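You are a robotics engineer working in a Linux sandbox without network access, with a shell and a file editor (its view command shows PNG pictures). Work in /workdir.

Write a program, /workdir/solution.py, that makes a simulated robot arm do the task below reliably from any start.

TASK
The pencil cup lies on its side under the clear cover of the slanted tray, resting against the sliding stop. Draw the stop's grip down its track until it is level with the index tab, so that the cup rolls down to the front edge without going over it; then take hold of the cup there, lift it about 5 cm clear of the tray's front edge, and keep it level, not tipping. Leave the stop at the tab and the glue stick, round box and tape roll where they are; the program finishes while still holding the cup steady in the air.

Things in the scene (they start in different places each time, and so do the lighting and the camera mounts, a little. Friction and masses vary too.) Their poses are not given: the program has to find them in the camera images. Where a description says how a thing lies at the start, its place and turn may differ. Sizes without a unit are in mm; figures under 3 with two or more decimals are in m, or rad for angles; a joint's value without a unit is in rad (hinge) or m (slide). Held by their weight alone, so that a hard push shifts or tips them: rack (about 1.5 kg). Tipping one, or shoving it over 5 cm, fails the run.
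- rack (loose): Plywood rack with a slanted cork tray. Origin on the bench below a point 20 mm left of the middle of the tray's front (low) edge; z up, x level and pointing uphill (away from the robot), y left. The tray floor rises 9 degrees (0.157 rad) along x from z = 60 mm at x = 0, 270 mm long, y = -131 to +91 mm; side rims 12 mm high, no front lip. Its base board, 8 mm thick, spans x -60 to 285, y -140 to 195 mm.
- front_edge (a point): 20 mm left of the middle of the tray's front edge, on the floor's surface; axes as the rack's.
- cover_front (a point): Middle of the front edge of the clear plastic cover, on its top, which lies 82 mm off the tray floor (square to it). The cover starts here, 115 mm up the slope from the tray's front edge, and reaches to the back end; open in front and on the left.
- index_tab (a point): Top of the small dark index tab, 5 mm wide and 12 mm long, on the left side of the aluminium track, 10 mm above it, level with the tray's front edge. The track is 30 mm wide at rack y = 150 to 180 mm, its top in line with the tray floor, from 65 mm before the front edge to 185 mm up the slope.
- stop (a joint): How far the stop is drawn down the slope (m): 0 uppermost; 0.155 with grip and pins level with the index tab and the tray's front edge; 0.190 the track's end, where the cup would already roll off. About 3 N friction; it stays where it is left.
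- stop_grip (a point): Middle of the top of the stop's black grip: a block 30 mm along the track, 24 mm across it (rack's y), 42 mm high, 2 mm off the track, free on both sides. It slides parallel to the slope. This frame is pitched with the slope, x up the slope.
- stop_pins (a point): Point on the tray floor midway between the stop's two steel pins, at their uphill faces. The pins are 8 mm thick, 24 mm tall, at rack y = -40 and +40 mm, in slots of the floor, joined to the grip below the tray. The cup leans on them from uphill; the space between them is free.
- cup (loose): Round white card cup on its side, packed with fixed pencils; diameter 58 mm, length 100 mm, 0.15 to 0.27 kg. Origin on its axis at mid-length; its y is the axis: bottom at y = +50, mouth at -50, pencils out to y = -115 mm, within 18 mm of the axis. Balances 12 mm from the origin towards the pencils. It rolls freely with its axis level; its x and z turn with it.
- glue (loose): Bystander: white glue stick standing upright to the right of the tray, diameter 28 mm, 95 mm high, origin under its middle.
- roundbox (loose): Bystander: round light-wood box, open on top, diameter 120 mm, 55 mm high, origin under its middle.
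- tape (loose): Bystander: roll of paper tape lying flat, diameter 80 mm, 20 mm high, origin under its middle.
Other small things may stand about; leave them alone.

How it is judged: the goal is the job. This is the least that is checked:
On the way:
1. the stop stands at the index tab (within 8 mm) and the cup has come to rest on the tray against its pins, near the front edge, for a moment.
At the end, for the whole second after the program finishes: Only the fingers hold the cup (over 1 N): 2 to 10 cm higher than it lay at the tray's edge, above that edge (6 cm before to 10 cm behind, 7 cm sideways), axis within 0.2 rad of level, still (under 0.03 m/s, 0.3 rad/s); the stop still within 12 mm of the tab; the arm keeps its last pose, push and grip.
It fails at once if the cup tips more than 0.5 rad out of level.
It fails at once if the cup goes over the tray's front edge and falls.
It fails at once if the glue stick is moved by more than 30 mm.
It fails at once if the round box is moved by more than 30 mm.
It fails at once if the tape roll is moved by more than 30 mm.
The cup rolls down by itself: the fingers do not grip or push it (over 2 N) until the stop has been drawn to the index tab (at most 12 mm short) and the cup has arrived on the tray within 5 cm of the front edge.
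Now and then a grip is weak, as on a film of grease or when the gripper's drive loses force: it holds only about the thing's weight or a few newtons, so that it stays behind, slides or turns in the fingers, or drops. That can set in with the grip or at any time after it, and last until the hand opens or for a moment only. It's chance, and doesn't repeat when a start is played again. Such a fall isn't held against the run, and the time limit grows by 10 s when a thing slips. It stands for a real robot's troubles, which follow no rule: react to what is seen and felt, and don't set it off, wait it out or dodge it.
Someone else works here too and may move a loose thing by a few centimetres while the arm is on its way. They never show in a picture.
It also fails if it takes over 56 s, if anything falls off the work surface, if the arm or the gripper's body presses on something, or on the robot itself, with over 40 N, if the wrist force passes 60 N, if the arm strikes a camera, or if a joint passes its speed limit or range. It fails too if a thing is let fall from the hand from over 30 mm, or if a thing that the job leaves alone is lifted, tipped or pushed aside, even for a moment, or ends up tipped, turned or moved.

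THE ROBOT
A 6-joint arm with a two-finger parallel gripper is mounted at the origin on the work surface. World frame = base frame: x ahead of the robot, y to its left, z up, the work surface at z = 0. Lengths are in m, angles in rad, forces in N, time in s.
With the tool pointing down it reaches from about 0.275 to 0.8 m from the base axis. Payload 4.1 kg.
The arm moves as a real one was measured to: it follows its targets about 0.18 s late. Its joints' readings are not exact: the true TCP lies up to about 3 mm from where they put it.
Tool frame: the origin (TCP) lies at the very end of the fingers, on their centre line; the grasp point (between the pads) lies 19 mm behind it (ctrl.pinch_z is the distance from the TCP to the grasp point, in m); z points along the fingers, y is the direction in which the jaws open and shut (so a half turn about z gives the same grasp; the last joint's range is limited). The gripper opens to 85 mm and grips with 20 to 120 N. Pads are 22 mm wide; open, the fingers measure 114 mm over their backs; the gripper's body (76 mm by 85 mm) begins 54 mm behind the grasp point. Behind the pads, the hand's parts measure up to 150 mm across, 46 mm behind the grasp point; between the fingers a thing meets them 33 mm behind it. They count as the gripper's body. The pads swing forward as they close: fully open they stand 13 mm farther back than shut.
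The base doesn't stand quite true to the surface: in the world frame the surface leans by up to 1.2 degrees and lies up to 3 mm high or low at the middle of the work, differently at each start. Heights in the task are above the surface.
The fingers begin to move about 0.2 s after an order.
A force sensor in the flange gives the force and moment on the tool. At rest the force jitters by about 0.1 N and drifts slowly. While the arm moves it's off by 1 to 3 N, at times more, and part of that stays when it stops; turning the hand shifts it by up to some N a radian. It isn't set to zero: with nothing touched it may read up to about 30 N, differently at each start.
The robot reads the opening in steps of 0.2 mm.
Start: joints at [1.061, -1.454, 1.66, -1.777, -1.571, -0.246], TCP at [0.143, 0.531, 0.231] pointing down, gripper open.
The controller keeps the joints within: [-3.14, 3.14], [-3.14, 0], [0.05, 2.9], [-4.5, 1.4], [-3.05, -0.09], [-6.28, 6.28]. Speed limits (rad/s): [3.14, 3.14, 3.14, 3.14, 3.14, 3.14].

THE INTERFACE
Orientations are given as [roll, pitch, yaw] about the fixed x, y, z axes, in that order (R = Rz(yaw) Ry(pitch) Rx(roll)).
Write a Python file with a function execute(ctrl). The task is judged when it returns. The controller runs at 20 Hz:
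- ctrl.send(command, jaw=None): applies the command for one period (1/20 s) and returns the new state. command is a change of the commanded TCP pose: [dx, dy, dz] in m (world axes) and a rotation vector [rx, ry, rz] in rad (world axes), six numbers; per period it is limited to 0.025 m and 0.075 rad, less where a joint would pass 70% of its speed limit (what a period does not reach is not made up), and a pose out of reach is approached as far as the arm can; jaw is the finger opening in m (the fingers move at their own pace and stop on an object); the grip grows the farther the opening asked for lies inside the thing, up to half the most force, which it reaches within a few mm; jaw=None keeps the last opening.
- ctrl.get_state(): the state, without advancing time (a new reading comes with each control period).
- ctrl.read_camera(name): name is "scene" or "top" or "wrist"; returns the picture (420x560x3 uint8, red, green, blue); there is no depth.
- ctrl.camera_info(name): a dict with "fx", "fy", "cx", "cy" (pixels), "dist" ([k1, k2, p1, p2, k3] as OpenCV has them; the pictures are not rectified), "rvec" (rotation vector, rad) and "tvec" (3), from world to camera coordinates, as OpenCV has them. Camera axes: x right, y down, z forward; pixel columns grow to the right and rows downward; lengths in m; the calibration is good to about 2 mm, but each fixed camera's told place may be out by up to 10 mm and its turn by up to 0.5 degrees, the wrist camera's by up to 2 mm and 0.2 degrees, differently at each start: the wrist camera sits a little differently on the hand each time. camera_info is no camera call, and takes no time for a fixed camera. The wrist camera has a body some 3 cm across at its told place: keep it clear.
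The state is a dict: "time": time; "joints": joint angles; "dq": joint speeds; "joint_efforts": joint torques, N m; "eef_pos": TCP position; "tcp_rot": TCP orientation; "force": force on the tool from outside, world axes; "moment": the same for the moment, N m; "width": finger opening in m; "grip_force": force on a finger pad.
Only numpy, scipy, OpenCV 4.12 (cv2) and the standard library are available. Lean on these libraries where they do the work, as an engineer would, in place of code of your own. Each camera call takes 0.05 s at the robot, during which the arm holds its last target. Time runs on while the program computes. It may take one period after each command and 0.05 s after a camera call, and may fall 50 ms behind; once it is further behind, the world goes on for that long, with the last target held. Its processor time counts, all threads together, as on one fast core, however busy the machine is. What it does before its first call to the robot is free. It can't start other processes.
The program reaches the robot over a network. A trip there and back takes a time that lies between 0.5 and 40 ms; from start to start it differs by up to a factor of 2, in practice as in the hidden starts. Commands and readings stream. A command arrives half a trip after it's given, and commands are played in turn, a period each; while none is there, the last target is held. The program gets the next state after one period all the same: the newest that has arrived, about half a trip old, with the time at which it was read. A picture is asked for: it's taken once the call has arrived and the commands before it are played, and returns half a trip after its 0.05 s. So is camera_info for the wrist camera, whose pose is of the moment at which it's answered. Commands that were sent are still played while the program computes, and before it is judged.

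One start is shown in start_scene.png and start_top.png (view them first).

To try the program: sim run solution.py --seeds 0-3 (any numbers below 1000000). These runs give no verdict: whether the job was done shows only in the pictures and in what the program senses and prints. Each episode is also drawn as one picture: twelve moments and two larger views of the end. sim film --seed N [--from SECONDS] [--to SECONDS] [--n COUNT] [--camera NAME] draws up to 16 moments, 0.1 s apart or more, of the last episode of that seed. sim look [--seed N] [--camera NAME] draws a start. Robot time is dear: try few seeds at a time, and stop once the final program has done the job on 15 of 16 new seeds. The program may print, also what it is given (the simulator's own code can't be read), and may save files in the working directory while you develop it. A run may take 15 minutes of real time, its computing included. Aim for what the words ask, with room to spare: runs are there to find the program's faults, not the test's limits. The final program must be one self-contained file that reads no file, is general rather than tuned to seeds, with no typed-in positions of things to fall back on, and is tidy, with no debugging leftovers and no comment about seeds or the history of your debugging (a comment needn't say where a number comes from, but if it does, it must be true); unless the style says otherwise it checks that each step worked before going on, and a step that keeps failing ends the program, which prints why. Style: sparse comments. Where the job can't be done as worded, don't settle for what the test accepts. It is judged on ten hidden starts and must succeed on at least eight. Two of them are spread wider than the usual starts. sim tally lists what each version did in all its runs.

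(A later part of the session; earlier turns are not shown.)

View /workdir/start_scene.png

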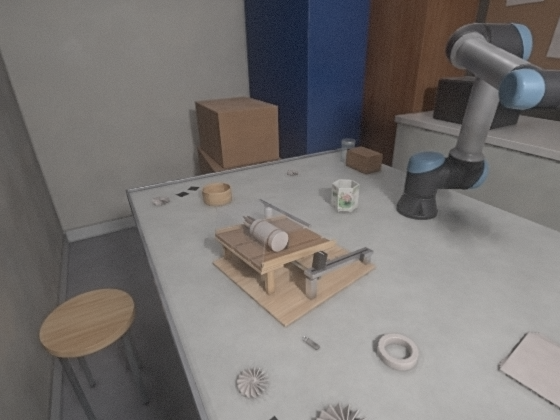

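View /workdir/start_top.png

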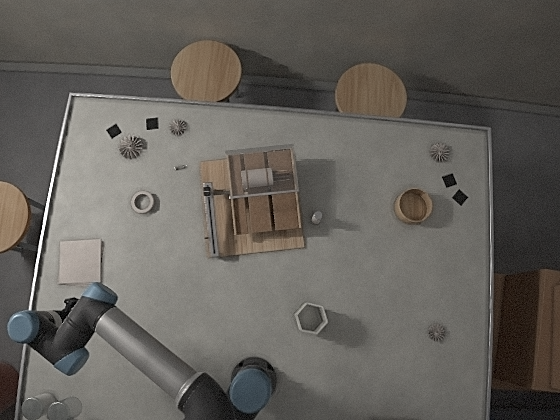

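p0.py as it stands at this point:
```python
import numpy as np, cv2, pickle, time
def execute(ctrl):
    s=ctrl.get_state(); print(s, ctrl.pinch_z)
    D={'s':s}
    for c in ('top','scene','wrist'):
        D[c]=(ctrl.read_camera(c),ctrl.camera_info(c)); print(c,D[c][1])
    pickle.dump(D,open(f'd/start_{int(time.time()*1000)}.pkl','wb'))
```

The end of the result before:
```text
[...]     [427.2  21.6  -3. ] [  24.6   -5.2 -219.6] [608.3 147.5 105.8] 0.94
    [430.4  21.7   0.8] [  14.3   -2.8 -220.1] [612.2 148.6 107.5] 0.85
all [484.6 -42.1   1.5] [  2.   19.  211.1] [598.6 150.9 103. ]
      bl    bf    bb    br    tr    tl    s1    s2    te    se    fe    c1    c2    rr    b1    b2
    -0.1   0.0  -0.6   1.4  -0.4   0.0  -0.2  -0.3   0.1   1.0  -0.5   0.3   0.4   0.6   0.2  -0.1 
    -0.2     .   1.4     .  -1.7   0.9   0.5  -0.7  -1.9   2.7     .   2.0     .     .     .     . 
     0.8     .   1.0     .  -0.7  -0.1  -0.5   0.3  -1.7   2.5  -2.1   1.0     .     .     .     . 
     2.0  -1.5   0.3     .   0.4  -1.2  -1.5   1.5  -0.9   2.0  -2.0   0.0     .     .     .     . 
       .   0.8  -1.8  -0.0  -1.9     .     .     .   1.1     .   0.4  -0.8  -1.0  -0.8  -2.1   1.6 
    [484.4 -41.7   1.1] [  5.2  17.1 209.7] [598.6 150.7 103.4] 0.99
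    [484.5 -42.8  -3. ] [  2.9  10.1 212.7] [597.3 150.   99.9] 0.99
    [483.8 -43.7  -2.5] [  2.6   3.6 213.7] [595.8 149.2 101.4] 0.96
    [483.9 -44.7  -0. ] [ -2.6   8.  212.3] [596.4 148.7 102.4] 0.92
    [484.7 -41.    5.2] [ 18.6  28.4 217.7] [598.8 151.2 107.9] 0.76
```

```bash
cd /workdir; cat > t3.py <<'E'
exec(open('vis2.py').read())
import pickle,glob,time,copy
np.set_printoptions(precision=1,suppress=True)
for f in sorted(glob.glob('d/v_*')):
    V,R,p=pickle.load(open(f,'rb')); vs=[View(*V[k]) for k in ('over','grip','mid','tab','cup')]
    for v in vs: v.C=chans(v.img)
    g=np.arange(-.06,.061,.006); sig=[.02,.02,.004,.012,.012,.05]
    T1=search(vs[0],vs[0].C,Pose(R,p),rack_edges,(g,g,np.arange(-.15,.16,.03)))
    T2,_,_=mfit(vs[:1],T1,rack_edges,sig)
    MM=[mfit([v],T2,rack_edges,sig)[1][0] for v in vs]
    for use in ([0]*7,[1,1,1,0,0,0,0],[1]*7):
        def res(x):
            T=nudge(T2,x[:6]); o=[]; c=x[6:]*use
            for v,E,q,n,vis,ok in MM:
                w=copy.copy(v); w.cam=Pose(rot(*c[:3]),[0,0,0])*v.cam; w.i=dict(v.i); w.i['fx']=w.i['fy']=v.i['fx']*(1+c[3]); w.i['cx']+=c[4]*1e3; w.i['cy']+=c[5]*1e3; w.i['dist']=v.i['dist']+c[6]
                o.append(((w.project(T(E[:,:3]))-q)*n).sum(1)[ok])
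            return np.concatenate(o+[x[6:]*10])
        r=least_squares(res,np.zeros(13),loss='cauchy'); T=nudge(T2,r.x[:6]); print(r.x[6:]*1e3,round(r.cost),T.p*1e3,Rot.from_matrix(T.R).as_euler('xyz')*1e3)
E
python3 t3.py
```

```text
[0. 0. 0. 0. 0. 0. 0.] 186 [ 434.7 -190.1   -4.4] [  3.8 -18.   29.9]
[ 7.4 -5.  14.5  0.   0.   0.   0. ] 59 [ 436.9 -193.8   -3.2] [ -2.7 -20.1  40.9]
[ 5.3  3.3 14.8 -6.7 -4.1 -2.1 -2.9] 52 [ 437.8 -194.3   -0.3] [ -6.  -21.1  40.9]
[0. 0. 0. 0. 0. 0. 0.] 197 [429.1  22.3  -0.4] [  17.9    3.  -216.3]
[11.  -5.  15.7  0.   0.   0.   0. ] 54 [430.3  16.7   1.1] [   7.4   -1.9 -204.3]
[ 8.  -1.1 15.2  0.5 -1.8 -2.2  5.2] 49 [430.4  15.5   1.1] [   5.3   -1.3 -205.5]
[0. 0. 0. 0. 0. 0. 0.] 173 [484.6 -42.2   1.4] [  1.4  18.3 211.4]
[ 8.6 -1.  13.3  0.   0.   0.   0. ] 72 [486.1 -45.9   2.8] [ -6.5  18.4 220.6]
[ 22.3  15.5  13.1 -20.3  -8.4   7.3 -11.8] 57 [486.7 -40.7   9.2] [ -5.5  17.2 222.5]
```

```bash
cd /workdir; cat > solution.py <<'E'
"""Draw the rack's stop to the index tab, then lift the pencil cup off the tray's front edge."""
import cv2
import numpy as np
from scipy.ndimage import gaussian_filter1d
from scipy.optimize import least_squares
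from scipy.spatial.transform import Rotation

cv2.setNumThreads(1)


class Failure(Exception):
    pass


def rot(*rotvec):
    return cv2.Rodrigues(np.array(rotvec, float))[0]


class Pose:
    def __init__(self, p=(0, 0, 0), R=np.eye(3)):
        self.p, self.R = np.array(p, float), np.array(R, float)

    def __call__(self, points):
        return np.asarray(points, float) @ self.R.T + self.p

    def __mul__(self, other):
        return Pose(self(other.p), self.R @ other.R)

    def inv(self):
        return Pose(-self.R.T @ self.p, self.R.T)

    def nudged(self, x):
        return self * Pose(x[:3], rot(*x[3:6]))

    def shifted(self, d):
        return Pose(self.p + d, self.R)

    def turn_to(self, other):
        return Rotation.from_matrix(other.R @ self.R.T).as_rotvec()


DT = 0.05
X, Y, Z = np.eye(3)

# Tray frame: origin on the front edge, x up the slope, z square to the floor.
TRAY = Pose((0, 0, 0.060), rot(0, -0.157, 0))
TRACK_Y, GRIP_TOP, GRIP_LENGTH, STOP_TRAVEL = 0.165, 0.044, 0.030, 0.155
CUP_RADIUS, CUP_HALF, CUP_BALANCE = 0.029, 0.050, -0.012
CUP_BANDS = ((0.032, 0.038), (-0.038, -0.032))

# Jaws along the slope and camera on the left, which keeps the hand clear of the cover.
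HAND = np.array([[0, 1, 0], [1, 0, 0], [0, 0, -1.0]])
OVERVIEW = (0.06, 0.06, 0.19)
CUP_VIEW = (0.03, 0.04, 0.15)
STOP_HOVER, STOP_DEPTH = 0.085, 0.018
CUP_LEAN, CUP_HOVER, LIFT = 0.12, 0.06, 0.052
PIN_GAP = 0.020
OPEN = 0.085

WOOD, LIGHT, CORK = range(3)


class View:
    """A picture as three shading-normalised channels, with its camera."""

    def __init__(self, image, info, hand=None):
        r, g, b = cv2.split(image.astype(np.float32))
        total = r + g + b
        level = cv2.GaussianBlur(total, (0, 0), 8) + 30
        self.channels = np.dstack([8 * (r - b), total, 14 * (r - 1.4 * g + 0.4 * b)]) / level[..., None]
        self.focal = np.array([info["fx"], info["fy"]])
        self.centre = np.array([info["cx"], info["cy"]])
        self.k1 = info["dist"][0]
        self.cam = self.told = Pose(info["tvec"], rot(*info["rvec"]))
        self.hand = hand

    def twist(self, rotvec):
        """Account for the hand being turned by rotvec from what the joints say."""
        self.cam = self.told * self.hand * Pose(R=rot(*rotvec).T) * self.hand.inv()

    def eye(self, frame):
        return (self.cam * frame).inv().p

    def project(self, points):
        c = self.cam(points)
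        u = c[..., :2] / np.maximum(c[..., 2:], 1e-3)
        r2 = np.minimum((u * u).sum(-1, keepdims=True), 2)
        return u * (1 + self.k1 * r2) * self.focal + self.centre


def sample(image, uv):
    grid = uv.reshape(len(uv), -1, 2).astype(np.float32)
    return cv2.remap(image, grid, None, cv2.INTER_LINEAR).reshape(uv.shape[:-1] + image.shape[2:])


def clear_of_hand(uv):
    u, v = uv[..., 0], uv[..., 1]
    return (u > 6) & (u < 554) & (v > 6) & ((v < 262) | ((abs(u - 252) < 70) & (v < 350)))


# An edge model has one row per sample: point, tangent, direction in which a channel rises, channel.
def line(frame, a, b, rising, channel, step=0.012):
    a, d = np.array(a, float), np.subtract(b, a)
    length = np.linalg.norm(d)
    n = max(1, int(length / step))
    points = frame(a + np.outer((np.arange(n) + 0.5) / n, d))
    return np.c_[points, np.tile(np.r_[frame.R @ d / length, frame.R @ rising, channel], (n, 1))]


def rack_edges(eye):
    base, over = Pose(), TRAY.inv()(eye)
    left = 0.0 if eye[1] > 0.195 else 0.008
    front = 0.0 if eye[0] < -0.06 else 0.008
    track_right = 0.0 if over[1] > 0.15 else -0.01
    track_left = 0.0 if over[1] < 0.18 else -0.01
    bar = 0.082 if over[0] > 0.115 else 0.076
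    return np.vstack([
        line(base, (0.02, 0.195, left), (0.28, 0.195, left), -Y, WOOD),
        line(base, (-0.06, -0.135, front), (-0.06, 0.11, front), X, WOOD),
        line(base, (0.285, 0.08, 0.008), (0.285, 0.19, 0.008), -X, WOOD, 0.008),
        line(base, (-0.056, -0.14, 0.008), (-0.02, -0.14, 0.008), Y, WOOD, 0.008),
        line(TRAY, (-0.04, 0.15, track_right), (0.13, 0.15, track_right), -Y, WOOD),
        line(TRAY, (0.01, 0.18, track_left), (0.13, 0.18, track_left), Y, WOOD),
        line(TRAY, (0.185, 0.153, 0), (0.185, 0.177, 0), X, WOOD, 0.008),
        line(TRAY, (-0.05, 0.168, 0), (0.13, 0.168, 0), Y, LIGHT),
        line(TRAY, (-0.05, 0.162, 0), (0.13, 0.162, 0), -Y, LIGHT),
        line(TRAY, (0, -0.12, 0), (0, 0.08, 0), X, CORK),
        line(TRAY, (0.005, 0.045, 0), (0.1, 0.045, 0), Y, CORK),
        line(TRAY, (0.005, -0.035, 0), (0.1, -0.035, 0), Y, CORK),
        line(TRAY, (0.005, -0.131, 0.012), (0.1, -0.131, 0.012), Y, WOOD),
        line(TRAY, (0.115, -0.06, bar), (0.115, 0.085, bar), -X, WOOD),
        line(TRAY, (0.123, -0.06, 0.082), (0.123, 0.085, 0.082), X, WOOD),
    ])


def cup_edges(eye):
    facing = np.arctan2(eye[0], eye[2])
    half = np.arccos(min(CUP_RADIUS / np.hypot(eye[0], eye[2]), 1))

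    def arc(y, angles, sign, channel):
        a = facing + angles
        radial = np.c_[np.sin(a), 0 * a, np.cos(a)]
        return np.c_[CUP_RADIUS * radial + y * Y, np.cross(Y, radial),
                     np.tile(np.r_[sign * Y, channel], (len(a), 1))]

    near = np.linspace(-0.8, 0.8, 9) * half
    far = np.pi + np.linspace(-0.8, 0.8, 13) * (np.pi - half)
    edges = [arc(CUP_HALF, far if eye[1] > CUP_HALF else near, 1, WOOD), arc(-CUP_HALF, near, -1, WOOD)]
    for low, high in CUP_BANDS:
        edges += [arc(low, near, 1, WOOD), arc(high, near, -1, WOOD)]
    for a in (facing - half, facing + half):
        radial = np.array([np.sin(a), 0, np.cos(a)])
        side = Pose(CUP_RADIUS * radial)
        edges += [line(side, -0.028 * Y, 0.028 * Y, radial, WOOD, 0.005),
                  line(side, 0.041 * Y, 0.049 * Y, radial, WOOD, 0.004)]
    return np.vstack(edges)


def match_edges(view, pose, model, reach):
    """Look up to reach pixels across each visible model edge for the strongest rise."""
    edges = model(view.eye(pose))
    edges = edges[clear_of_hand(view.project(pose(edges[:, :3])))]
    if len(edges) == 0:
        return np.zeros((0, 3)), np.zeros((0, 2)), np.zeros((0, 2)), np.zeros(0, bool)
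    points, rows = edges[:, :3], np.arange(len(edges))
    uv = view.project(pose(points))
    along = view.project(pose(points + 1e-3 * edges[:, 3:6])) - uv
    along /= np.linalg.norm(along, axis=1, keepdims=True)
    across = along[:, ::-1] * [1, -1]
    across *= np.sign(((view.project(pose(points + 1e-3 * edges[:, 6:9])) - uv) * across).sum(1))[:, None]
    steps = np.arange(-reach - 2, reach + 2.1, 0.5)
    grid = (uv[:, None, None] + steps[:, None, None] * across[:, None, None]
            + np.arange(-3, 4)[:, None] * along[:, None, None])
    profile = sample(view.channels, grid).mean(2)[rows, :, edges[:, 9].astype(int)]
    rise = 2 * gaussian_filter1d(profile, 2, axis=1, order=1)
    k = rise[:, 4:-4].argmax(1) + 4
    a, b, c = rise[rows, k - 1], rise[rows, k], rise[rows, k + 1]
    offset = steps[k] + 0.25 * np.clip((a - c) / np.minimum(a - 2 * b + c, -1e-9), -2, 2)
    return points, uv + offset[:, None] * across, across, b > 0.03


def fit(views, guess, model, spread, reaches=(12, 6, 3, 2)):
    """Refine a pose on its edges. A spread of nine numbers also frees the hand's twist.

    Returns the pose, the share of edges that agree with it, and the twist.
    """
    spread = np.array(spread)

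    def apply(x):
        if len(x) > 6:
            for view in views:
                view.twist((x * spread)[6:])
        return guess.nudged(x * spread)

    def errors(x):
        pose = apply(x)
        return np.concatenate([((view.project(pose(points)) - seen) * across).sum(1) * found
                               for view, (points, seen, across, found) in zip(views, matches)])

    x = np.zeros(len(spread))
    for reach in reaches:
        matches = [match_edges(view, apply(x), model, reach) for view in views]
        x = least_squares(lambda x: np.r_[errors(x), 0.7 * x], x, loss="cauchy",
                          f_scale=max(reach / 4, 0.7), max_nfev=10).x
    agree = (abs(errors(x)) < 1.5) & np.concatenate([m[3] for m in matches])
    return apply(x), agree.sum() / max(len(agree), 30), (x * spread)[6:]


def search(view, guess, model, xs, ys, yaws, gap):
    """Slide and turn a model in its own plane to where its wood-coloured edges fit best."""
    edges = model(view.eye(guess))
    edges = edges[edges[:, 9] == WOOD]
    wood = cv2.GaussianBlur(view.channels[..., WOOD], (0, 0), 1.5)
    wood = np.clip(wood, 0.1, 0.9)
    shifts = np.stack(np.meshgrid(xs, ys, [0.0]), -1).reshape(-1, 1, 3)
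    best_score, best = -np.inf, guess
    for yaw in yaws:
        R = rot(0, 0, yaw)
        high, low = (view.project(guess((edges[:, :3] + d * edges[:, 6:9]) @ R.T + shifts)) for d in (gap, -gap))
        score = ((sample(wood, high) - sample(wood, low)) * (clear_of_hand(high) & clear_of_hand(low))).sum(1)
        if score.max() > best_score:
            best_score, best = score.max(), guess * Pose(shifts[score.argmax(), 0], R)
    return best


def span(limit, step):
    return np.arange(-limit, limit + step / 2, step)


def rack_from_above(view):
    """Match the base board's outline in a bird's-eye map of wood colour."""
    cell, middle, half = 0.005, np.array([0.1125, 0.0275, 0]), (0.1725, 0.1675)
    wood = view.channels[..., WOOD]
    wood = np.clip((wood - np.median(wood) - 0.16) / 0.32, 0, 1)
    gx, gy = np.meshgrid(np.arange(0.05, 1.05, cell), np.arange(-0.7, 0.7, cell), indexing="ij")
    ground = sample(wood, view.project(np.dstack([gx, gy, np.full_like(gx, 0.02)])))
    u, v = np.meshgrid(span(0.26, cell), span(0.26, cell), indexing="ij")
    best_score, best = 0.0, None
    for yaw in span(0.78, 0.03):
        c, s = np.cos(yaw), np.sin(yaw)
        out = np.maximum(abs(c * u + s * v) - half[0], abs(c * v - s * u) - half[1])
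        inner, outer = (out < 0) & (out > -0.05), (out > 0) & (out < 0.03)
        score = cv2.matchTemplate(ground, inner.astype(np.float32) - outer, cv2.TM_CCORR) / inner.sum()
        if score.max() > best_score:
            at = tuple(np.add(np.unravel_index(score.argmax(), score.shape), len(u) // 2))
            best_score, best = score.max(), Pose((gx[at], gy[at], 0), rot(0, 0, yaw)) * Pose(-middle)
    return best if best_score > 0.3 else None


def stop_in_view(view, tray):
    """Distance of the grip's white centre line up the slope from the tab, or None."""
    xs = np.arange(-0.055, STOP_TRAVEL + 0.022, 0.0005)
    gx, gy = np.meshgrid(xs, TRACK_Y + span(0.006, 0.001), indexing="ij")
    uv = view.project(tray(np.dstack([gx, gy, np.full_like(gx, GRIP_TOP)])))
    strip = sample(view.channels, uv)
    light, wood = np.median(strip[..., LIGHT], axis=1), strip[..., WOOD].mean(1)
    index = np.arange(22, len(xs) - 22)
    flanks = index[:, None] + np.r_[-22:-5, 6:23]
    score = gaussian_filter1d(light, 1)[index] - light[flanks].max(1) - np.maximum(wood[flanks].mean(1) - 0.3, 0)
    score[light[flanks].min(1) <= 0] = 0
    return xs[index[score.argmax()]] if score.max() > 0.15 else None


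class Arm:
    def __init__(self, ctrl):
        self.ctrl = ctrl
        self.state = ctrl.get_state()
        self.target = self.pose()
        self.forces = [self.state["force"]]

    def pose(self):
        return Pose(self.state["eef_pos"], Rotation.from_euler("xyz", self.state["tcp_rot"]).as_matrix())

    def force(self):
        return np.mean(self.forces[-3:], axis=0)

    def step(self, pose, jaw=None):
        self.state = self.ctrl.send(np.r_[pose.p - self.target.p, self.target.turn_to(pose)], jaw)
        self.target = pose
        self.forces.append(self.state["force"])

    def wait(self, seconds, jaw=None):
        for _ in range(round(seconds / DT)):
            self.step(self.target, jaw)

    def settle(self):
        for _ in range(16):
            self.step(self.target)
            if np.linalg.norm(self.state["eef_pos"] - self.target.p) < 4e-4 and abs(self.state["dq"]).max() < 0.01:
                break

    def path(self, goal, speed):
        start, turn = self.target, self.target.turn_to(goal)
        seconds = 1.5 * max(np.linalg.norm(goal.p - start.p) / speed, np.linalg.norm(turn) / 0.9, 0.2)
        u = np.linspace(0, 1, int(seconds / DT) + 2)[1:]
        return [Pose(start.p + s * (goal.p - start.p), rot(*(s * turn)) @ start.R) for s in u * u * (3 - 2 * u)]

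    def move(self, goal, speed=0.3, jaw=None, limit=15.0):
        """Move in a line. On meeting more than limit newtons, stop pushing and return False."""
        rest = self.force()
        for pose in self.path(goal, speed) + [goal] * 4:
            self.step(pose, jaw)
            if np.linalg.norm(self.state["force"] - rest) > limit:
                self.step(self.pose())
                return False
        return True

    def jaws(self, width):
        """Order an opening and wait until the fingers have stopped."""
        self.wait(0.35, width)
        for _ in range(30):
            before = self.state["width"]
            self.wait(0.1)
            if abs(self.state["width"] - before) < 3e-4:
                break


class Job:
    def __init__(self, ctrl):
        self.ctrl, self.arm = ctrl, Arm(ctrl)
        self.rack, self.twist = None, np.zeros(3)

    @property
    def tray(self):
        return self.rack * TRAY

    def hand(self, point, R=HAND):
        return self.tray * Pose(point, R @ rot(*self.twist).T)

    def travel(self, goal, jaw=None):
        if not self.arm.move(goal, jaw=jaw):
            raise Failure("the hand met something in what should be free space")

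    def rise(self, height):
        below = height - self.tray.inv()(self.arm.target.p)[2]
        if below > 0:
            self.travel(self.arm.target.shifted(below * self.tray.R[:, 2]))

    def look(self):
        self.arm.settle()
        view = View(self.ctrl.read_camera("wrist"), self.ctrl.camera_info("wrist"), self.arm.pose())
        view.twist(self.twist)
        return view

    def rack_in_view(self, view):
        """The rack's pose according to one wrist picture, or None."""
        spread = (0.02, 0.02, 0.003, 0.008, 0.008, 0.05)
        rack, agree, _ = fit([view], self.rack, rack_edges, spread, (6, 3, 2))
        if agree < 0.75:
            guess = search(view, self.rack, rack_edges, span(0.07, 0.007), span(0.07, 0.007), span(0.21, 0.035), 0.006)
            rack, agree, _ = max((rack, agree, _), fit([view], guess, rack_edges, spread), key=lambda f: f[1])
        return rack if agree > 0.5 else None

    def has_moved(self, rack):
        change = self.rack.inv() * rack
        return np.hypot(*change.p[:2]) > 0.007 or abs(change.R[1, 0]) > 0.03

    def find_rack(self):
        for _ in range(3):
            self.rack = rack_from_above(View(self.ctrl.read_camera("top"), self.ctrl.camera_info("top")))
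            if self.rack is not None:
                return
        raise Failure("the top camera does not show the rack")

    def survey(self):
        """Fit the rack and the hand's twist to pictures from three places."""
        for _ in range(4):
            views = []
            for place in (OVERVIEW, (0, TRACK_Y, STOP_HOVER + 0.02), (STOP_TRAVEL, TRACK_Y, STOP_HOVER + 0.02)):
                self.rise(STOP_HOVER + 0.02)
                self.travel(self.hand(place))
                view = self.look()
                rack = self.rack_in_view(view)
                if rack is None:
                    break
                moved = views and self.has_moved(rack)
                self.rack = rack
                if moved:
                    break
                views.append(view)
            else:
                spread = (0.02, 0.02, 0.005, 0.015, 0.015, 0.05, 0.015, 0.015, 0.02)
                rack, agree, twist = fit(views, self.rack, rack_edges, spread, (8, 4, 2))
                print('DBG survey',agree,twist,rack.p,Rotation.from_matrix(rack.R).as_euler('xyz'))
                if agree > 0.7:
                    self.rack, self.twist = rack, twist
                    return
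        raise Failure("the wrist camera gives no steady fix on the rack")

    def observe(self, place, jaw=None):
        """Look from a place over the rack, following the rack if it has been shifted.

        Returns the picture and the tray's pose in it.
        """
        for _ in range(4):
            self.travel(self.hand(place), jaw)
            view = self.look()
            rack = self.rack_in_view(view)
            if rack is None:
                self.survey()
            elif self.has_moved(rack):
                change = self.rack.inv() * rack
                self.rack = self.rack.nudged([*change.p[:2], 0, 0, 0, np.arcsin(change.R[1, 0])])
            else:
                return view, rack * TRAY
        raise Failure("the rack does not stay in place")

    def measure_stop(self, near):
        view, tray = self.observe((near, TRACK_Y, STOP_HOVER), 0.06)
        stop = stop_in_view(view, tray)
        if stop is None:
            view, tray = self.observe((STOP_TRAVEL / 2, TRACK_Y, STOP_HOVER + 0.05))
            stop = stop_in_view(view, tray)
        if stop is None:
            raise Failure("the stop's grip is not to be seen")
        print('DBG stop',stop,self.arm.state['time'])
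        return stop, tray

    def slide(self, distance):
        """Move the held grip along the track, yielding to forces across it."""
        arm, axes = self.arm, self.tray.R
        rest, give = arm.force(), np.zeros(3)
        goal = arm.target.shifted(distance * axes[:, 0])
        for pose in arm.path(goal, 0.06) + [goal] * 5:
            force = axes.T @ (arm.force() - rest)
            if np.linalg.norm(force) > 20:
                arm.step(arm.pose())
                return False
            give[1:] += 4e-5 * (force - np.clip(force, -2, 2))[1:]
            arm.step(pose.shifted(axes @ give))
        print('DBG give',give)
        return True

    def draw_stop(self, stop, tray):
        arm = self.arm
        grip = self.tray.inv()(tray((stop, TRACK_Y, 0)))
        self.travel(self.hand((*grip[:2], STOP_HOVER)))
        if arm.move(self.hand((*grip[:2], STOP_DEPTH)), 0.1, limit=8):
            arm.jaws(GRIP_LENGTH - 0.002)
            print('DBG grip',arm.state['width'],arm.state['grip_force'])
            if abs(arm.state["width"] - GRIP_LENGTH) < 0.004 and arm.state["grip_force"] > 1:
                self.slide(-stop)
            arm.jaws(0.06)
        self.rise(STOP_HOVER)

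    def set_stop(self, near):
        for attempts_left in range(4, -1, -1):
            stop, tray = self.measure_stop(near)
            if abs(stop) < 0.0035:
                return
            if attempts_left:
                self.draw_stop(stop, tray)
                near = self.tray.inv()(self.arm.target.p)[0]
        raise Failure(f"the stop stays {1000 * stop:.0f} mm from the tab")

    def cup_in_view(self, view, tray):
        """The pose of the cup lying near the tray's front edge, or None."""
        guess = search(view, tray * Pose((0.04, 0.01, CUP_RADIUS)), cup_edges,
                       span(0.03, 0.003), span(0.04, 0.002), span(0.2, 0.05), 0.003)
        cup, agree, _ = fit([view], guess, cup_edges, (0.01, 0.01, 0.001, 0.01, 1e-6, 0.1), (5, 3, 2))
        print('DBG cup',agree,(tray.inv()*cup).p,(tray.inv()*cup).R[:,1],self.arm.state['time'])
        return cup if agree > 0.5 else None

    def run(self):
        self.find_rack()
        self.survey()
        self.set_stop(STOP_TRAVEL)
        self.rise(0.11)
        view, tray = self.observe(CUP_VIEW, OPEN)
        print('DBG',stop_in_view(view,tray))
        cup = self.tray.inv() * self.cup_in_view(view, tray)
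        R = rot(0, -CUP_LEAN, 0) @ HAND
        p = cup(CUP_BALANCE*Y)+[.0015,0,0]+R[:,2]*.016
        self.travel(self.hand(p-R[:,2]*CUP_HOVER,R)); self.cup_in_view(self.look(),tray)
        print(self.arm.move(self.hand(p,R),.1,limit=8)); self.look()
        self.arm.jaws(.05); self.look()
        T=self.arm.target
        self.arm.move(T.shifted([0.003,0,.012]),.05); self.look()
        self.arm.move(T.shifted([0.006,0,LIFT]),.08); self.look()


def execute(ctrl):
    try:
        Job(ctrl).run()
    except Failure as why:
        print(f"Stopped: {why}")
E
cat > mk.sh <<'E'
# builds dev.py = solution + recorder
sed 's/^def execute(ctrl)/def _execute(ctrl)/' solution.py > dev.py
cat >> dev.py <<'F'
import pickle
np.set_printoptions(precision=4,suppress=True)
class Rec:
    def __init__(s,c): s.c=c; s.pinch_z=c.pinch_z; s.S=[]; s.V=[]; s.last=None
    def get_state(s): s.last=s.c.get_state(); return s.last
    def send(s,c,jaw=None): s.last=s.c.send(c,jaw); s.S.append((s.last,jaw)); return s.last
    def read_camera(s,n): s.im=s.c.read_camera(n); return s.im
    def camera_info(s,n): i=s.c.camera_info(n); s.V.append((n,s.im,i,s.last)); return i
def execute(ctrl):
    r=Rec(ctrl); f=ctrl.get_state()['force']; name='d/r_%d.pkl'%abs(int(f[0]*100)*1000+int(f[1]*10)); print(name)
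    try: _execute(r)
    finally: pickle.dump((r.S,r.V),open(name,'wb'))
F
E
cat > show.py <<'E'
import pickle,sys,cv2,numpy as np
S,V=pickle.load(open(sys.argv[1],'rb')); L=[]
for k,(n,im,i,s) in enumerate(V):
    im=im[...,::-1].copy(); cv2.putText(im,f"{k} t={s['time']:.1f}",(5,20),0,.6,(0,255,255),2); L.append(im)
L=L[int(sys.argv[2]):][:12]
while len(L)%3: L.append(L[0]*0)
cv2.imwrite('z.png',np.vstack([np.hstack(L[i:i+3]) for i in range(0,len(L),3)]))
E
sh mk.sh; sim run dev.py --seeds 1
```

```text
seed 1: ran (24.57 s, 0.46 s of it while the program computed)
  peaks (forces smoothed over 0.04 s; joint_speed as a share of its limit): {'wrist_N': 8.91, 'joint_speed': 0.31}
  printed:
    d/r_258830.pkl
    DBG survey 0.9971988795518207 [ 0.0059 -0.0057 -0.0113] [ 0.4844 -0.0442  0.0018] [-0.0045  0.0206  0.2199]
    DBG stop 0.1520000000000002 7.0
    DBG grip 0.02926 55.21195828914642
    DBG give [ 0.     -0.0003 -0.001 ]
    DBG stop -0.0009999999999999523 15.3333
    DBG -0.001999999999999953
    DBG cup 0.7619047619047619 [0.0268 0.0031 0.0292] [-0.0006  0.9991  0.0435] 17.0667
    DBG cup 0.6071428571428571 [0.0274 0.0026 0.0282] [-0.0048  0.9993  0.0372] 18.2333
    True
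seed 1 drawn, picture: /workdir/pics/film_12_1.png
1 run
```

```bash
cd /workdir; python3 show.py d/r_258830.pkl 1; python3 -c "
import pickle,numpy as np
np.set_printoptions(precision=3,suppress=True)
S,V=pickle.load(open('d/r_258830.pkl','rb'));f0=S[130][0]['force'];m0=S[130][0]['moment']
for s,j in S[130::3]: print('%.2f'%s['time'],s['eef_pos'],(s['force']-f0).round(1),s['moment']-m0,'%.4f %.1f'%(s['width'],s['grip_force']))"
```

View /workdir/z.png

View /workdir/pics/film_12_1.png

```text
7.18 [0.588 0.149 0.166] [0. 0. 0.] [0. 0. 0.] 0.0601 0.0
7.33 [0.587 0.149 0.166] [-0.2  0.2  0.3] [0.011 0.005 0.005] 0.0601 0.0
7.48 [0.586 0.148 0.166] [-0.5  0.4  0.2] [0.003 0.008 0.014] 0.0601 0.0
7.63 [0.586 0.148 0.166] [-0.1  0.5  0. ] [ 0.006  0.005 -0.001] 0.0601 0.0
7.78 [0.585 0.148 0.166] [-0.1 -0.2  0.5] [ 0.01   0.006 -0.001] 0.0601 0.0
7.93 [0.586 0.148 0.163] [-0.1 -0.4  0.9] [-0.002 -0.001  0.005] 0.0601 0.0
8.08 [0.587 0.148 0.155] [-0.5  0.4  0.8] [-0.     0.005  0.007] 0.0601 0.0
8.23 [0.589 0.148 0.143] [-0.7  1.2 -0.5] [-0.     0.005  0.008] 0.0601 0.0
8.38 [0.59  0.149 0.129] [-0.4  0.6  1. ] [0.005 0.009 0.005] 0.0601 0.0
8.53 [0.592 0.149 0.116] [-1.   0.4 -0.2] [0.001 0.008 0.016] 0.0601 0.0
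8.68 [0.593 0.149 0.106] [-0.   0.2 -0.8] [0.003 0.006 0.001] 0.0601 0.0
8.83 [0.594 0.149 0.101] [-0.4  0.   0.3] [-0.     0.008  0.014] 0.0601 0.0
8.98 [0.594 0.149 0.1  ] [-0.6  0.5  0. ] [0.    0.008 0.012] 0.0601 0.0
9.13 [0.594 0.149 0.1  ] [-0.3  0.2 -0.1] [-0.001 -0.004  0.005] 0.0565 0.0
9.28 [0.594 0.149 0.1  ] [-0.1  0.3  0. ] [-0.001  0.001  0.002] 0.0343 0.0
9.43 [0.594 0.149 0.1  ] [-1.   0.6  4.1] [0.099 0.004 0.01 ] 0.0293 55.2
9.58 [0.594 0.149 0.1  ] [-0.4  0.7  3.8] [ 0.144 -0.187  0.013] 0.0293 55.1
9.73 [0.594 0.149 0.1  ] [2.2 0.9 3.2] [ 0.155 -0.678  0.016] 0.0290 55.1
9.88 [0.592 0.149 0.1  ] [1.9 0.5 2.5] [ 0.122 -0.674  0.015] 0.0290 55.1
10.03 [0.59  0.148 0.099] [2.8 0.5 2.4] [ 0.137 -0.673  0.002] 0.0290 55.1
10.18 [0.586 0.147 0.099] [3.  1.1 3.9] [ 0.138 -0.645 -0.006] 0.0290 55.2
10.33 [0.581 0.146 0.098] [2.7 0.4 3.5] [ 0.123 -0.617  0.004] 0.0290 55.3
10.48 [0.576 0.145 0.097] [3.3 0.7 4.2] [ 0.114 -0.639 -0.005] 0.0290 55.3
10.63 [0.569 0.144 0.096] [2.7 0.3 2.4] [ 0.071 -0.677  0.002] 0.0290 55.3
10.78 [0.562 0.142 0.095] [3.  1.5 2.8] [ 0.048 -0.712 -0.005] 0.0290 55.3
10.93 [0.555 0.14  0.094] [2.6 0.2 3.5] [ 0.006 -0.677 -0.   ] 0.0290 55.2
11.08 [0.547 0.139 0.093] [1.4 0.  4.6] [-0.021 -0.667 -0.003] 0.0290 55.3
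11.23 [0.539 0.137 0.092] [ 2.3 -0.1  3.4] [-0.074 -0.7   -0.002] 0.0290 55.2
11.38 [0.53  0.135 0.091] [ 3.2 -0.1  3.2] [-0.109 -0.758 -0.012] 0.0290 55.2
11.53 [0.522 0.133 0.089] [ 2.9 -1.6  2.2] [-0.173 -0.783 -0.021] 0.0290 55.1
11.68 [0.513 0.131 0.088] [ 2.  -1.6  2.5] [-0.19  -0.733 -0.015] 0.0290 55.1
11.83 [0.505 0.129 0.087] [ 2.6 -1.1  5.4] [-0.154 -0.669 -0.021] 0.0290 55.4
11.98 [0.497 0.127 0.086] [ 2.8 -1.5  4.5] [-0.13  -0.642 -0.019] 0.0290 55.4
12.13 [0.489 0.125 0.084] [ 2.6 -0.4  3.8] [-0.147 -0.654 -0.029] 0.0290 55.4
12.28 [0.481 0.124 0.083] [ 2.5 -0.5  3.9] [-0.146 -0.694 -0.014] 0.0290 55.4
12.43 [0.474 0.122 0.082] [ 2.3 -1.6  4.3] [-0.184 -0.725 -0.025] 0.0290 55.2
12.58 [0.468 0.121 0.081] [3.  0.1 3. ] [-0.204 -0.744 -0.03 ] 0.0290 55.2
12.73 [0.462 0.119 0.081] [ 2.4 -1.2  3.7] [-0.197 -0.746 -0.034] 0.0290 55.1
12.88 [0.457 0.118 0.08 ] [ 3.2 -0.9  2.5] [-0.242 -0.756 -0.039] 0.0290 55.1
13.03 [0.453 0.117 0.079] [ 2.5 -1.   3.7] [-0.197 -0.715 -0.031] 0.0290 55.1
13.18 [0.451 0.117 0.079] [ 2.  -0.3  5.1] [-0.134 -0.621 -0.017] 0.0290 55.5
13.33 [0.449 0.116 0.079] [2.5 0.1 5.4] [-0.091 -0.586 -0.027] 0.0290 55.5
13.48 [0.448 0.116 0.078] [ 2.3 -0.2  5.8] [-0.072 -0.592 -0.026] 0.0290 55.5
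13.63 [0.448 0.116 0.078] [ 2.3 -0.2  5.6] [-0.067 -0.585 -0.025] 0.0290 55.5
13.78 [0.448 0.116 0.078] [ 0.3  0.1 -0.1] [-0.002  0.01  -0.003] 0.0328 0.0
13.93 [0.448 0.116 0.078] [ 0.3  0.7 -0.2] [-0.005  0.011 -0.002] 0.0548 0.0
14.08 [0.448 0.116 0.078] [ 0.4  0.7 -0.2] [-0.005  0.01  -0.006] 0.0601 0.0
14.23 [0.448 0.116 0.078] [ 0.5  0.6 -0.4] [-0.005  0.004 -0.005] 0.0601 0.0
14.38 [0.446 0.116 0.083] [-0.5 -0.  -1.3] [-0.017  0.019  0.01 ] 0.0601 0.0
14.53 [0.443 0.115 0.111] [-0.4  1.2 -1. ] [-0.001 -0.014 -0.009] 0.0601 0.0
14.68 [0.44  0.115 0.137] [0.1 0.2 0.8] [-0.006 -0.001 -0.004] 0.0601 0.0
14.83 [0.439 0.115 0.144] [ 0.1  0.6 -0.1] [-0.01   0.008 -0.002] 0.0601 0.0
14.98 [0.438 0.115 0.145] [-0.2  0.4 -0.1] [-0.01   0.006  0.005] 0.0601 0.0
15.13 [0.438 0.115 0.145] [-0.3 -0.2  0.1] [0.004 0.007 0.003] 0.0601 0.0
15.28 [0.438 0.115 0.145] [-0.4 -0.2 -0.7] [-0.01   0.003  0.004] 0.0601 0.0
15.52 [0.438 0.115 0.145] [-0.2  0.  -0.8] [-0.009  0.01   0.003] 0.0601 0.0
15.67 [0.438 0.115 0.15 ] [-0.6  0.6 -1.2] [0.003 0.006 0.   ] 0.0601 0.0
15.82 [0.436 0.115 0.162] [-0.4  0.5 -1.3] [-0.014  0.008  0.005] 0.0601 0.0
15.97 [0.435 0.115 0.168] [-0.5  0.   0.3] [-0.008  0.011  0.006] 0.0601 0.0
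16.12 [0.435 0.114 0.17 ] [-0.7  0.3 -1. ] [0.075 0.044 0.008] 0.0601 0.0
16.27 [0.44  0.102 0.175] [-0.5  3.2 -1.1] [0.118 0.072 0.03 ] 0.0704 0.0
16.42 [0.453 0.075 0.185] [-1.   1.  -0.5] [0.06  0.027 0.007] 0.0849 0.0
16.57 [0.468 0.041 0.198] [-1.3  0.1 -1. ] [-0.05  -0.018  0.001] 0.0849 0.0
16.72 [0.48  0.013 0.209] [-0.2 -0.2  0. ] [-0.135 -0.06  -0.011] 0.0849 0.0
16.87 [0.485 0.001 0.213] [ 0.6  0.4 -0.7] [-0.067 -0.029 -0.007] 0.0849 0.0
17.02 [ 0.485 -0.001  0.214] [-0.4  0.1 -0.1] [-0.018 -0.004  0.005] 0.0849 0.0
17.33 [ 0.486 -0.002  0.214] [-0.7  0.7 -0.4] [0.025 0.    0.01 ] 0.0849 0.0
17.48 [ 0.488 -0.007  0.206] [0.7 1.1 0.5] [0.092 0.    0.011] 0.0849 0.0
17.63 [ 0.493 -0.022  0.181] [-1.1 -0.1  0.3] [0.007 0.079 0.006] 0.0849 0.0
17.78 [ 0.498 -0.039  0.153] [-0.1  0.  -0.8] [-0.107  0.18  -0.019] 0.0849 0.0
17.93 [ 0.5   -0.047  0.14 ] [-0.7  1.  -0.1] [-0.067  0.204  0.006] 0.0849 0.0
18.08 [ 0.5   -0.049  0.137] [-0.4  0.2  0.1] [-0.037  0.2    0.009] 0.0849 0.0
18.23 [ 0.501 -0.049  0.137] [-0.6 -0.3  0.7] [-0.027  0.195  0.001] 0.0849 0.0
18.59 [ 0.501 -0.049  0.137] [-0.7  0.   0.6] [-0.032  0.195 -0.001] 0.0849 0.0
18.74 [ 0.502 -0.049  0.133] [-0.9 -0.4  0.8] [-0.033  0.187 -0.005] 0.0849 0.0
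18.89 [ 0.504 -0.049  0.124] [-1.5 -0.3  1.5] [-0.025  0.202  0.014] 0.0849 0.0
19.04 [ 0.507 -0.048  0.111] [-0.9 -0.4  0.2] [-0.035  0.194 -0.004] 0.0849 0.0
19.19 [ 0.511 -0.047  0.097] [-1.  -0.3  0.1] [-0.024  0.2    0.003] 0.0849 0.0
19.34 [ 0.514 -0.047  0.086] [-0.5  0.3 -0.4] [-0.034  0.195 -0.006] 0.0849 0.0
19.49 [ 0.515 -0.046  0.081] [-0.5 -0.3  0.6] [-0.024  0.188  0.003] 0.0849 0.0
19.64 [ 0.515 -0.046  0.079] [-1.  -0.4  0.6] [-0.029  0.203  0.01 ] 0.0849 0.0
19.88 [ 0.515 -0.046  0.079] [-0.8 -0.1  0.3] [-0.036  0.192  0.015] 0.0849 0.0
20.02 [ 0.515 -0.046  0.079] [-0.9 -0.1 -0.1] [-0.031  0.191  0.006] 0.0816 0.0
20.18 [ 0.515 -0.046  0.079] [-1.3 -0.1  0.3] [-0.036  0.2    0.004] 0.0609 0.0
20.32 [ 0.516 -0.046  0.079] [-2.   0.2  6.4] [ 0.153 -0.046  0.048] 0.0563 62.1
20.48 [ 0.516 -0.046  0.079] [-2.   0.3  6.2] [ 0.159 -0.04   0.051] 0.0563 62.1
20.62 [ 0.516 -0.046  0.079] [-1.9 -0.   5.9] [ 0.153 -0.039  0.057] 0.0563 62.1
20.77 [ 0.516 -0.046  0.079] [-1.9  0.1  6.3] [ 0.155 -0.044  0.044] 0.0563 62.1
20.93 [ 0.516 -0.046  0.079] [-1.8 -0.   6.4] [ 0.156 -0.046  0.048] 0.0563 62.1
21.07 [ 0.516 -0.046  0.079] [-2.   0.   6.2] [ 0.158 -0.048  0.049] 0.0563 62.1
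21.30 [ 0.516 -0.046  0.079] [-1.5 -0.1  5.4] [ 0.124 -0.104  0.038] 0.0563 62.3
21.45 [ 0.516 -0.046  0.081] [-0.9 -0.1 -1.8] [-0.069  0.349  0.01 ] 0.0563 63.8
21.60 [ 0.517 -0.046  0.086] [-1.2 -0.6 -1.8] [-0.061  0.314 -0.004] 0.0563 63.8
21.75 [ 0.518 -0.046  0.089] [-0.5  0.1 -1.6] [-0.064  0.3    0.007] 0.0563 63.8
21.90 [ 0.518 -0.046  0.09 ] [-0.6  0.5 -1.4] [-0.061  0.318  0.001] 0.0563 63.8
22.13 [ 0.518 -0.046  0.091] [-0.6  0.4 -2.2] [-0.068  0.321  0.007] 0.0563 63.8
22.28 [ 0.518 -0.046  0.092] [-0.3 -0.2 -1.5] [-0.057  0.335 -0.004] 0.0563 63.8
22.43 [ 0.519 -0.046  0.099] [-0.5 -0.  -2.1] [-0.076  0.33   0.012] 0.0563 63.8
22.58 [ 0.52  -0.046  0.108] [ 0.4  0.9 -1.1] [-0.058  0.322  0.01 ] 0.0563 63.8
22.73 [ 0.521 -0.046  0.119] [-0.3 -1.1 -1.8] [-0.062  0.311 -0.007] 0.0563 63.8
22.88 [ 0.521 -0.046  0.127] [-0.3  0.8 -1.2] [-0.051  0.3   -0.008] 0.0563 63.8
23.03 [ 0.521 -0.046  0.13 ] [-1.   0.6 -1.7] [-0.05   0.312  0.014] 0.0563 63.8
23.18 [ 0.521 -0.046  0.131] [-0.9  0.5 -1.6] [-0.059  0.321  0.01 ] 0.0563 63.8
```

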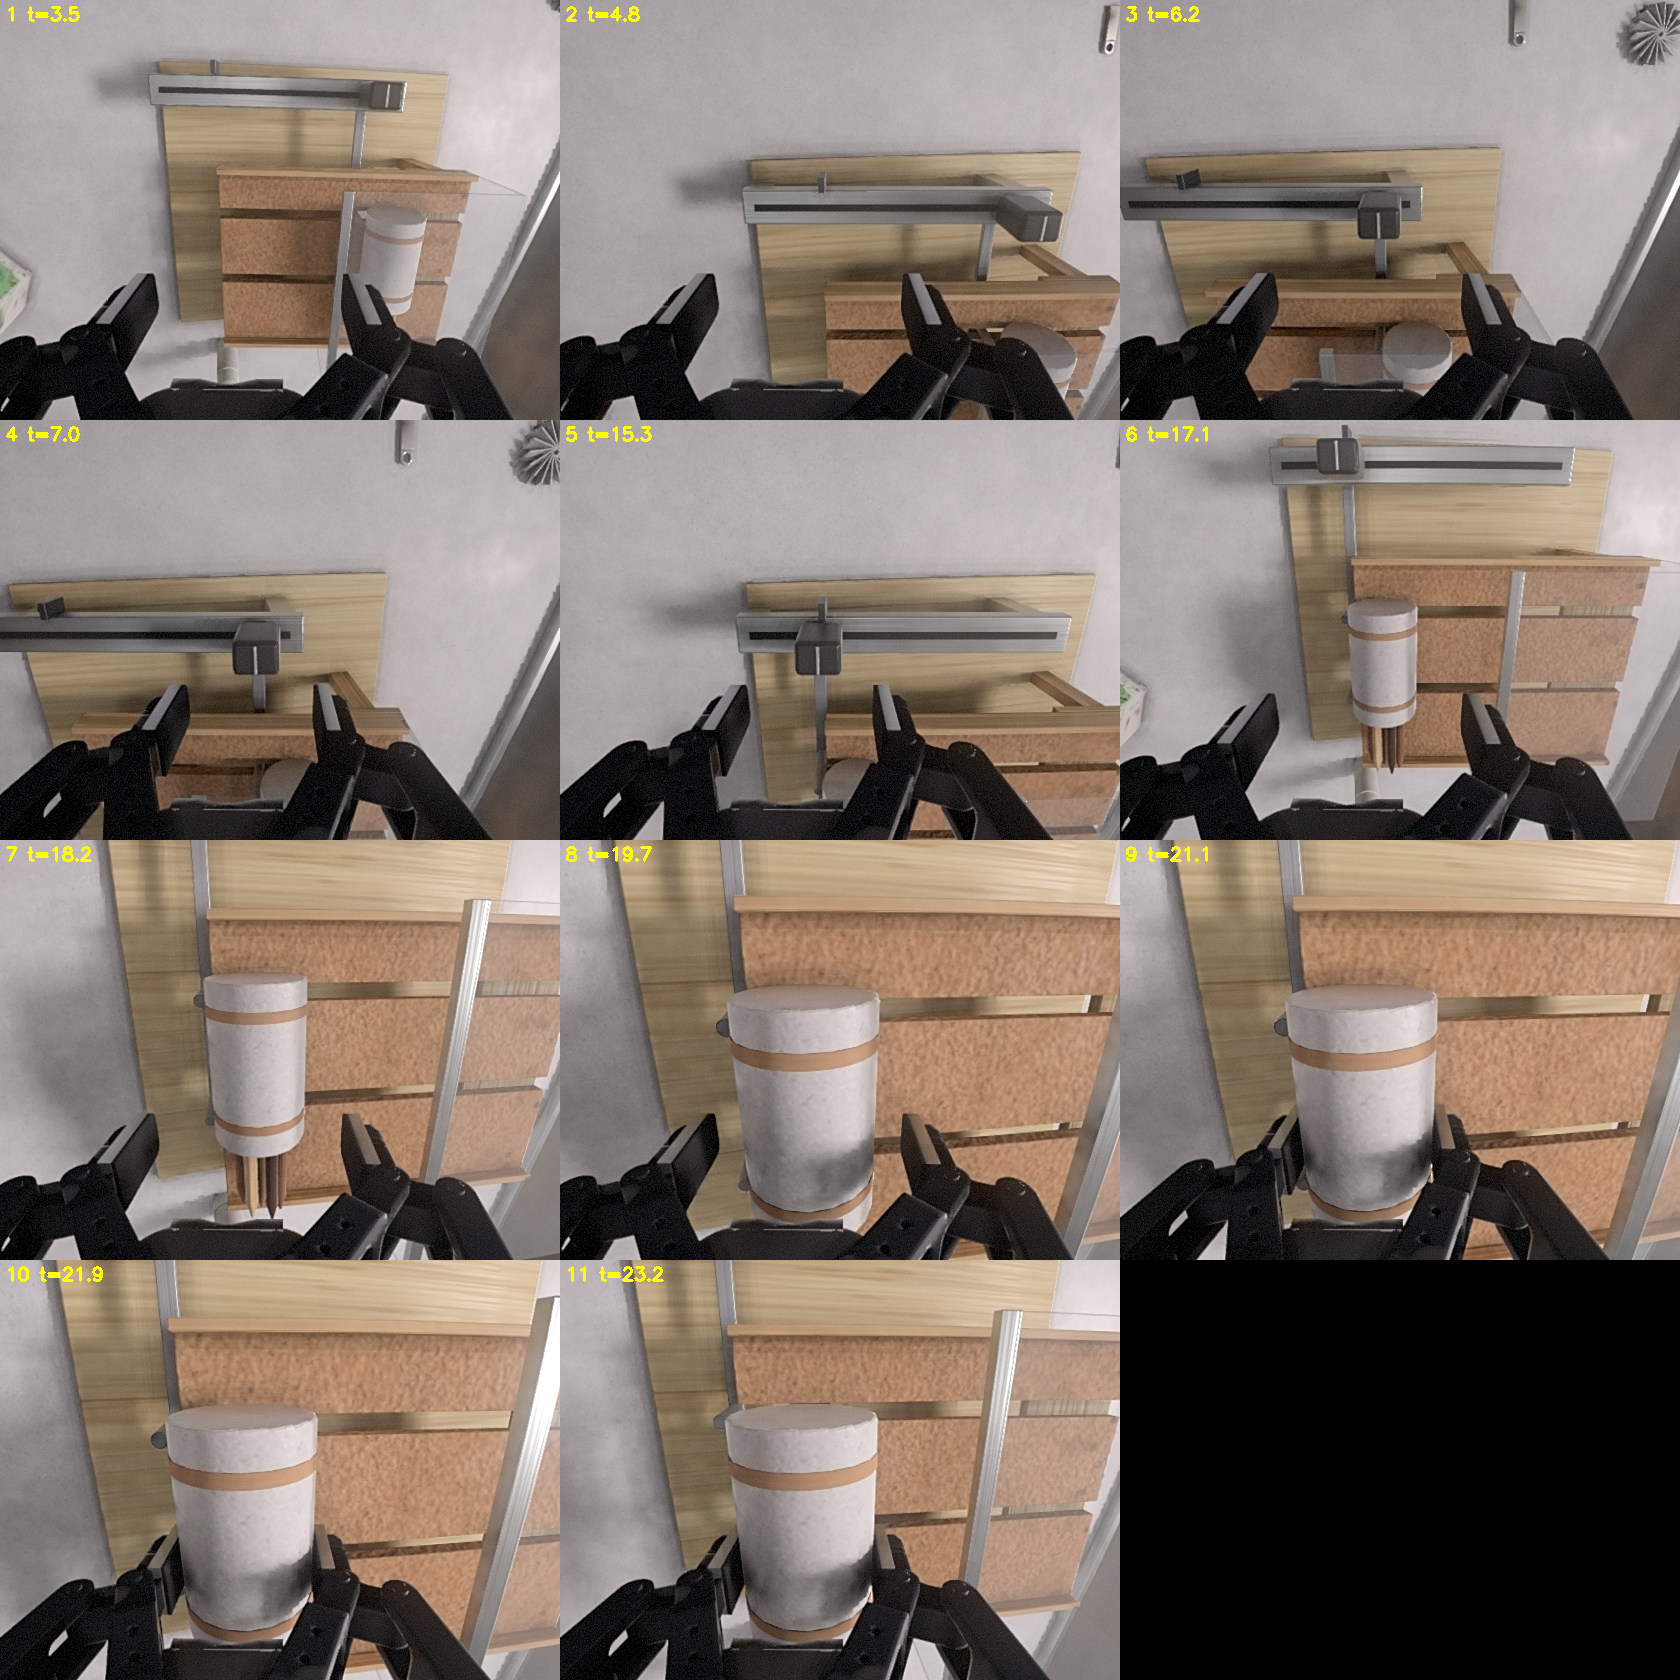

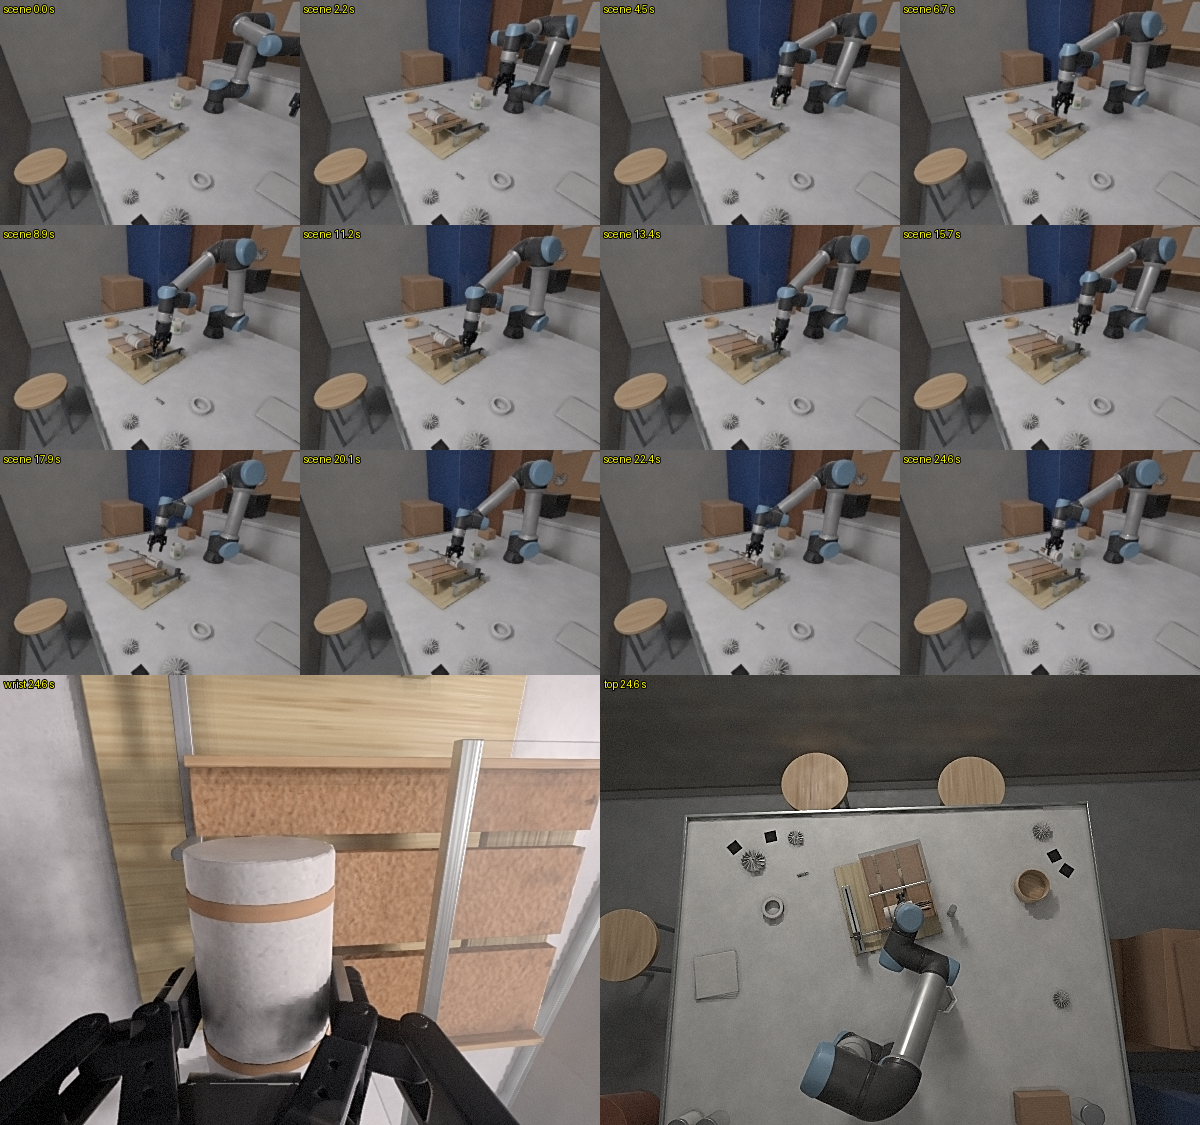

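```bash
cd /workdir; cat > t4.py <<'E'
import solution as S_, pickle,sys
from solution import *
np.set_printoptions(precision=4,suppress=True)
St,V=pickle.load(open('d/r_258830.pkl','rb'))
tw=[ 0.0059,-0.0057,-0.0113]; rack=Pose([ 0.4844,-0.0442,0.0018],Rotation.from_euler('xyz',[-0.0045,0.0206,0.2199]).as_matrix()); tray=rack*TRAY
vs=[]
for n,im,i,s in V[6:]:
    v=View(im,i,Pose(s['eef_pos'],Rotation.from_euler('xyz',s['tcp_rot']).as_matrix())); v.twist(tw); vs.append(v)
S_.CUP_BANDS=()
cup,a,_=fit(vs[:3],tray*Pose((.027,.003,.029)),cup_edges,(.01,.01,.002,.005,1e-6,.1),(6,3,2)); print(a,(tray.inv()*cup).p,(tray.inv()*cup).R[:,1])
for v in vs[:3]:
    ys=np.arange(-.056,.056,.0002); p=sample(v.channels,v.project(cup(np.c_[0*ys,ys,0*ys+.029][:,None]+span(.003,.001)[None,:,None]*X))).mean(1)
    for c in (0,1):
        d=gaussian_filter1d(p[:,c],3,order=1); k=[i for i in range(1,len(d)-1) if abs(d[i])>=max(abs(d[i-1]),abs(d[i+1])) and abs(d[i])>.25*abs(d).max()]; print(c,[(round(ys[i]*1e3,1).item(),int(np.sign(d[i]))) for i in k])
E
python3 t4.py
```

```text
0.816793893129771 [0.0278 0.0035 0.0296] [0.0043 1.     0.0035]
0 [(-50.2, -1), (-35.0, 1), (-29.6, -1), (30.0, 1), (35.8, -1)]
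1 [(-49.8, 1), (-35.4, -1), (-29.2, 1), (30.0, -1), (35.8, 1), (49.8, -1)]
0 [(-49.8, -1), (-34.8, 1), (-29.2, -1), (30.0, 1), (36.0, -1), (50.4, 1), (55.0, 1)]
1 [(-49.4, 1), (-35.0, -1), (-29.0, 1), (30.0, -1), (36.0, 1)]
0 [(-32.8, 1), (-28.8, -1), (30.4, 1), (36.2, -1)]
1 [(-54.8, 1), (-38.6, 1), (-37.2, -1), (-34.0, 1), (-28.2, 1), (30.2, -1), (36.6, 1)]
```

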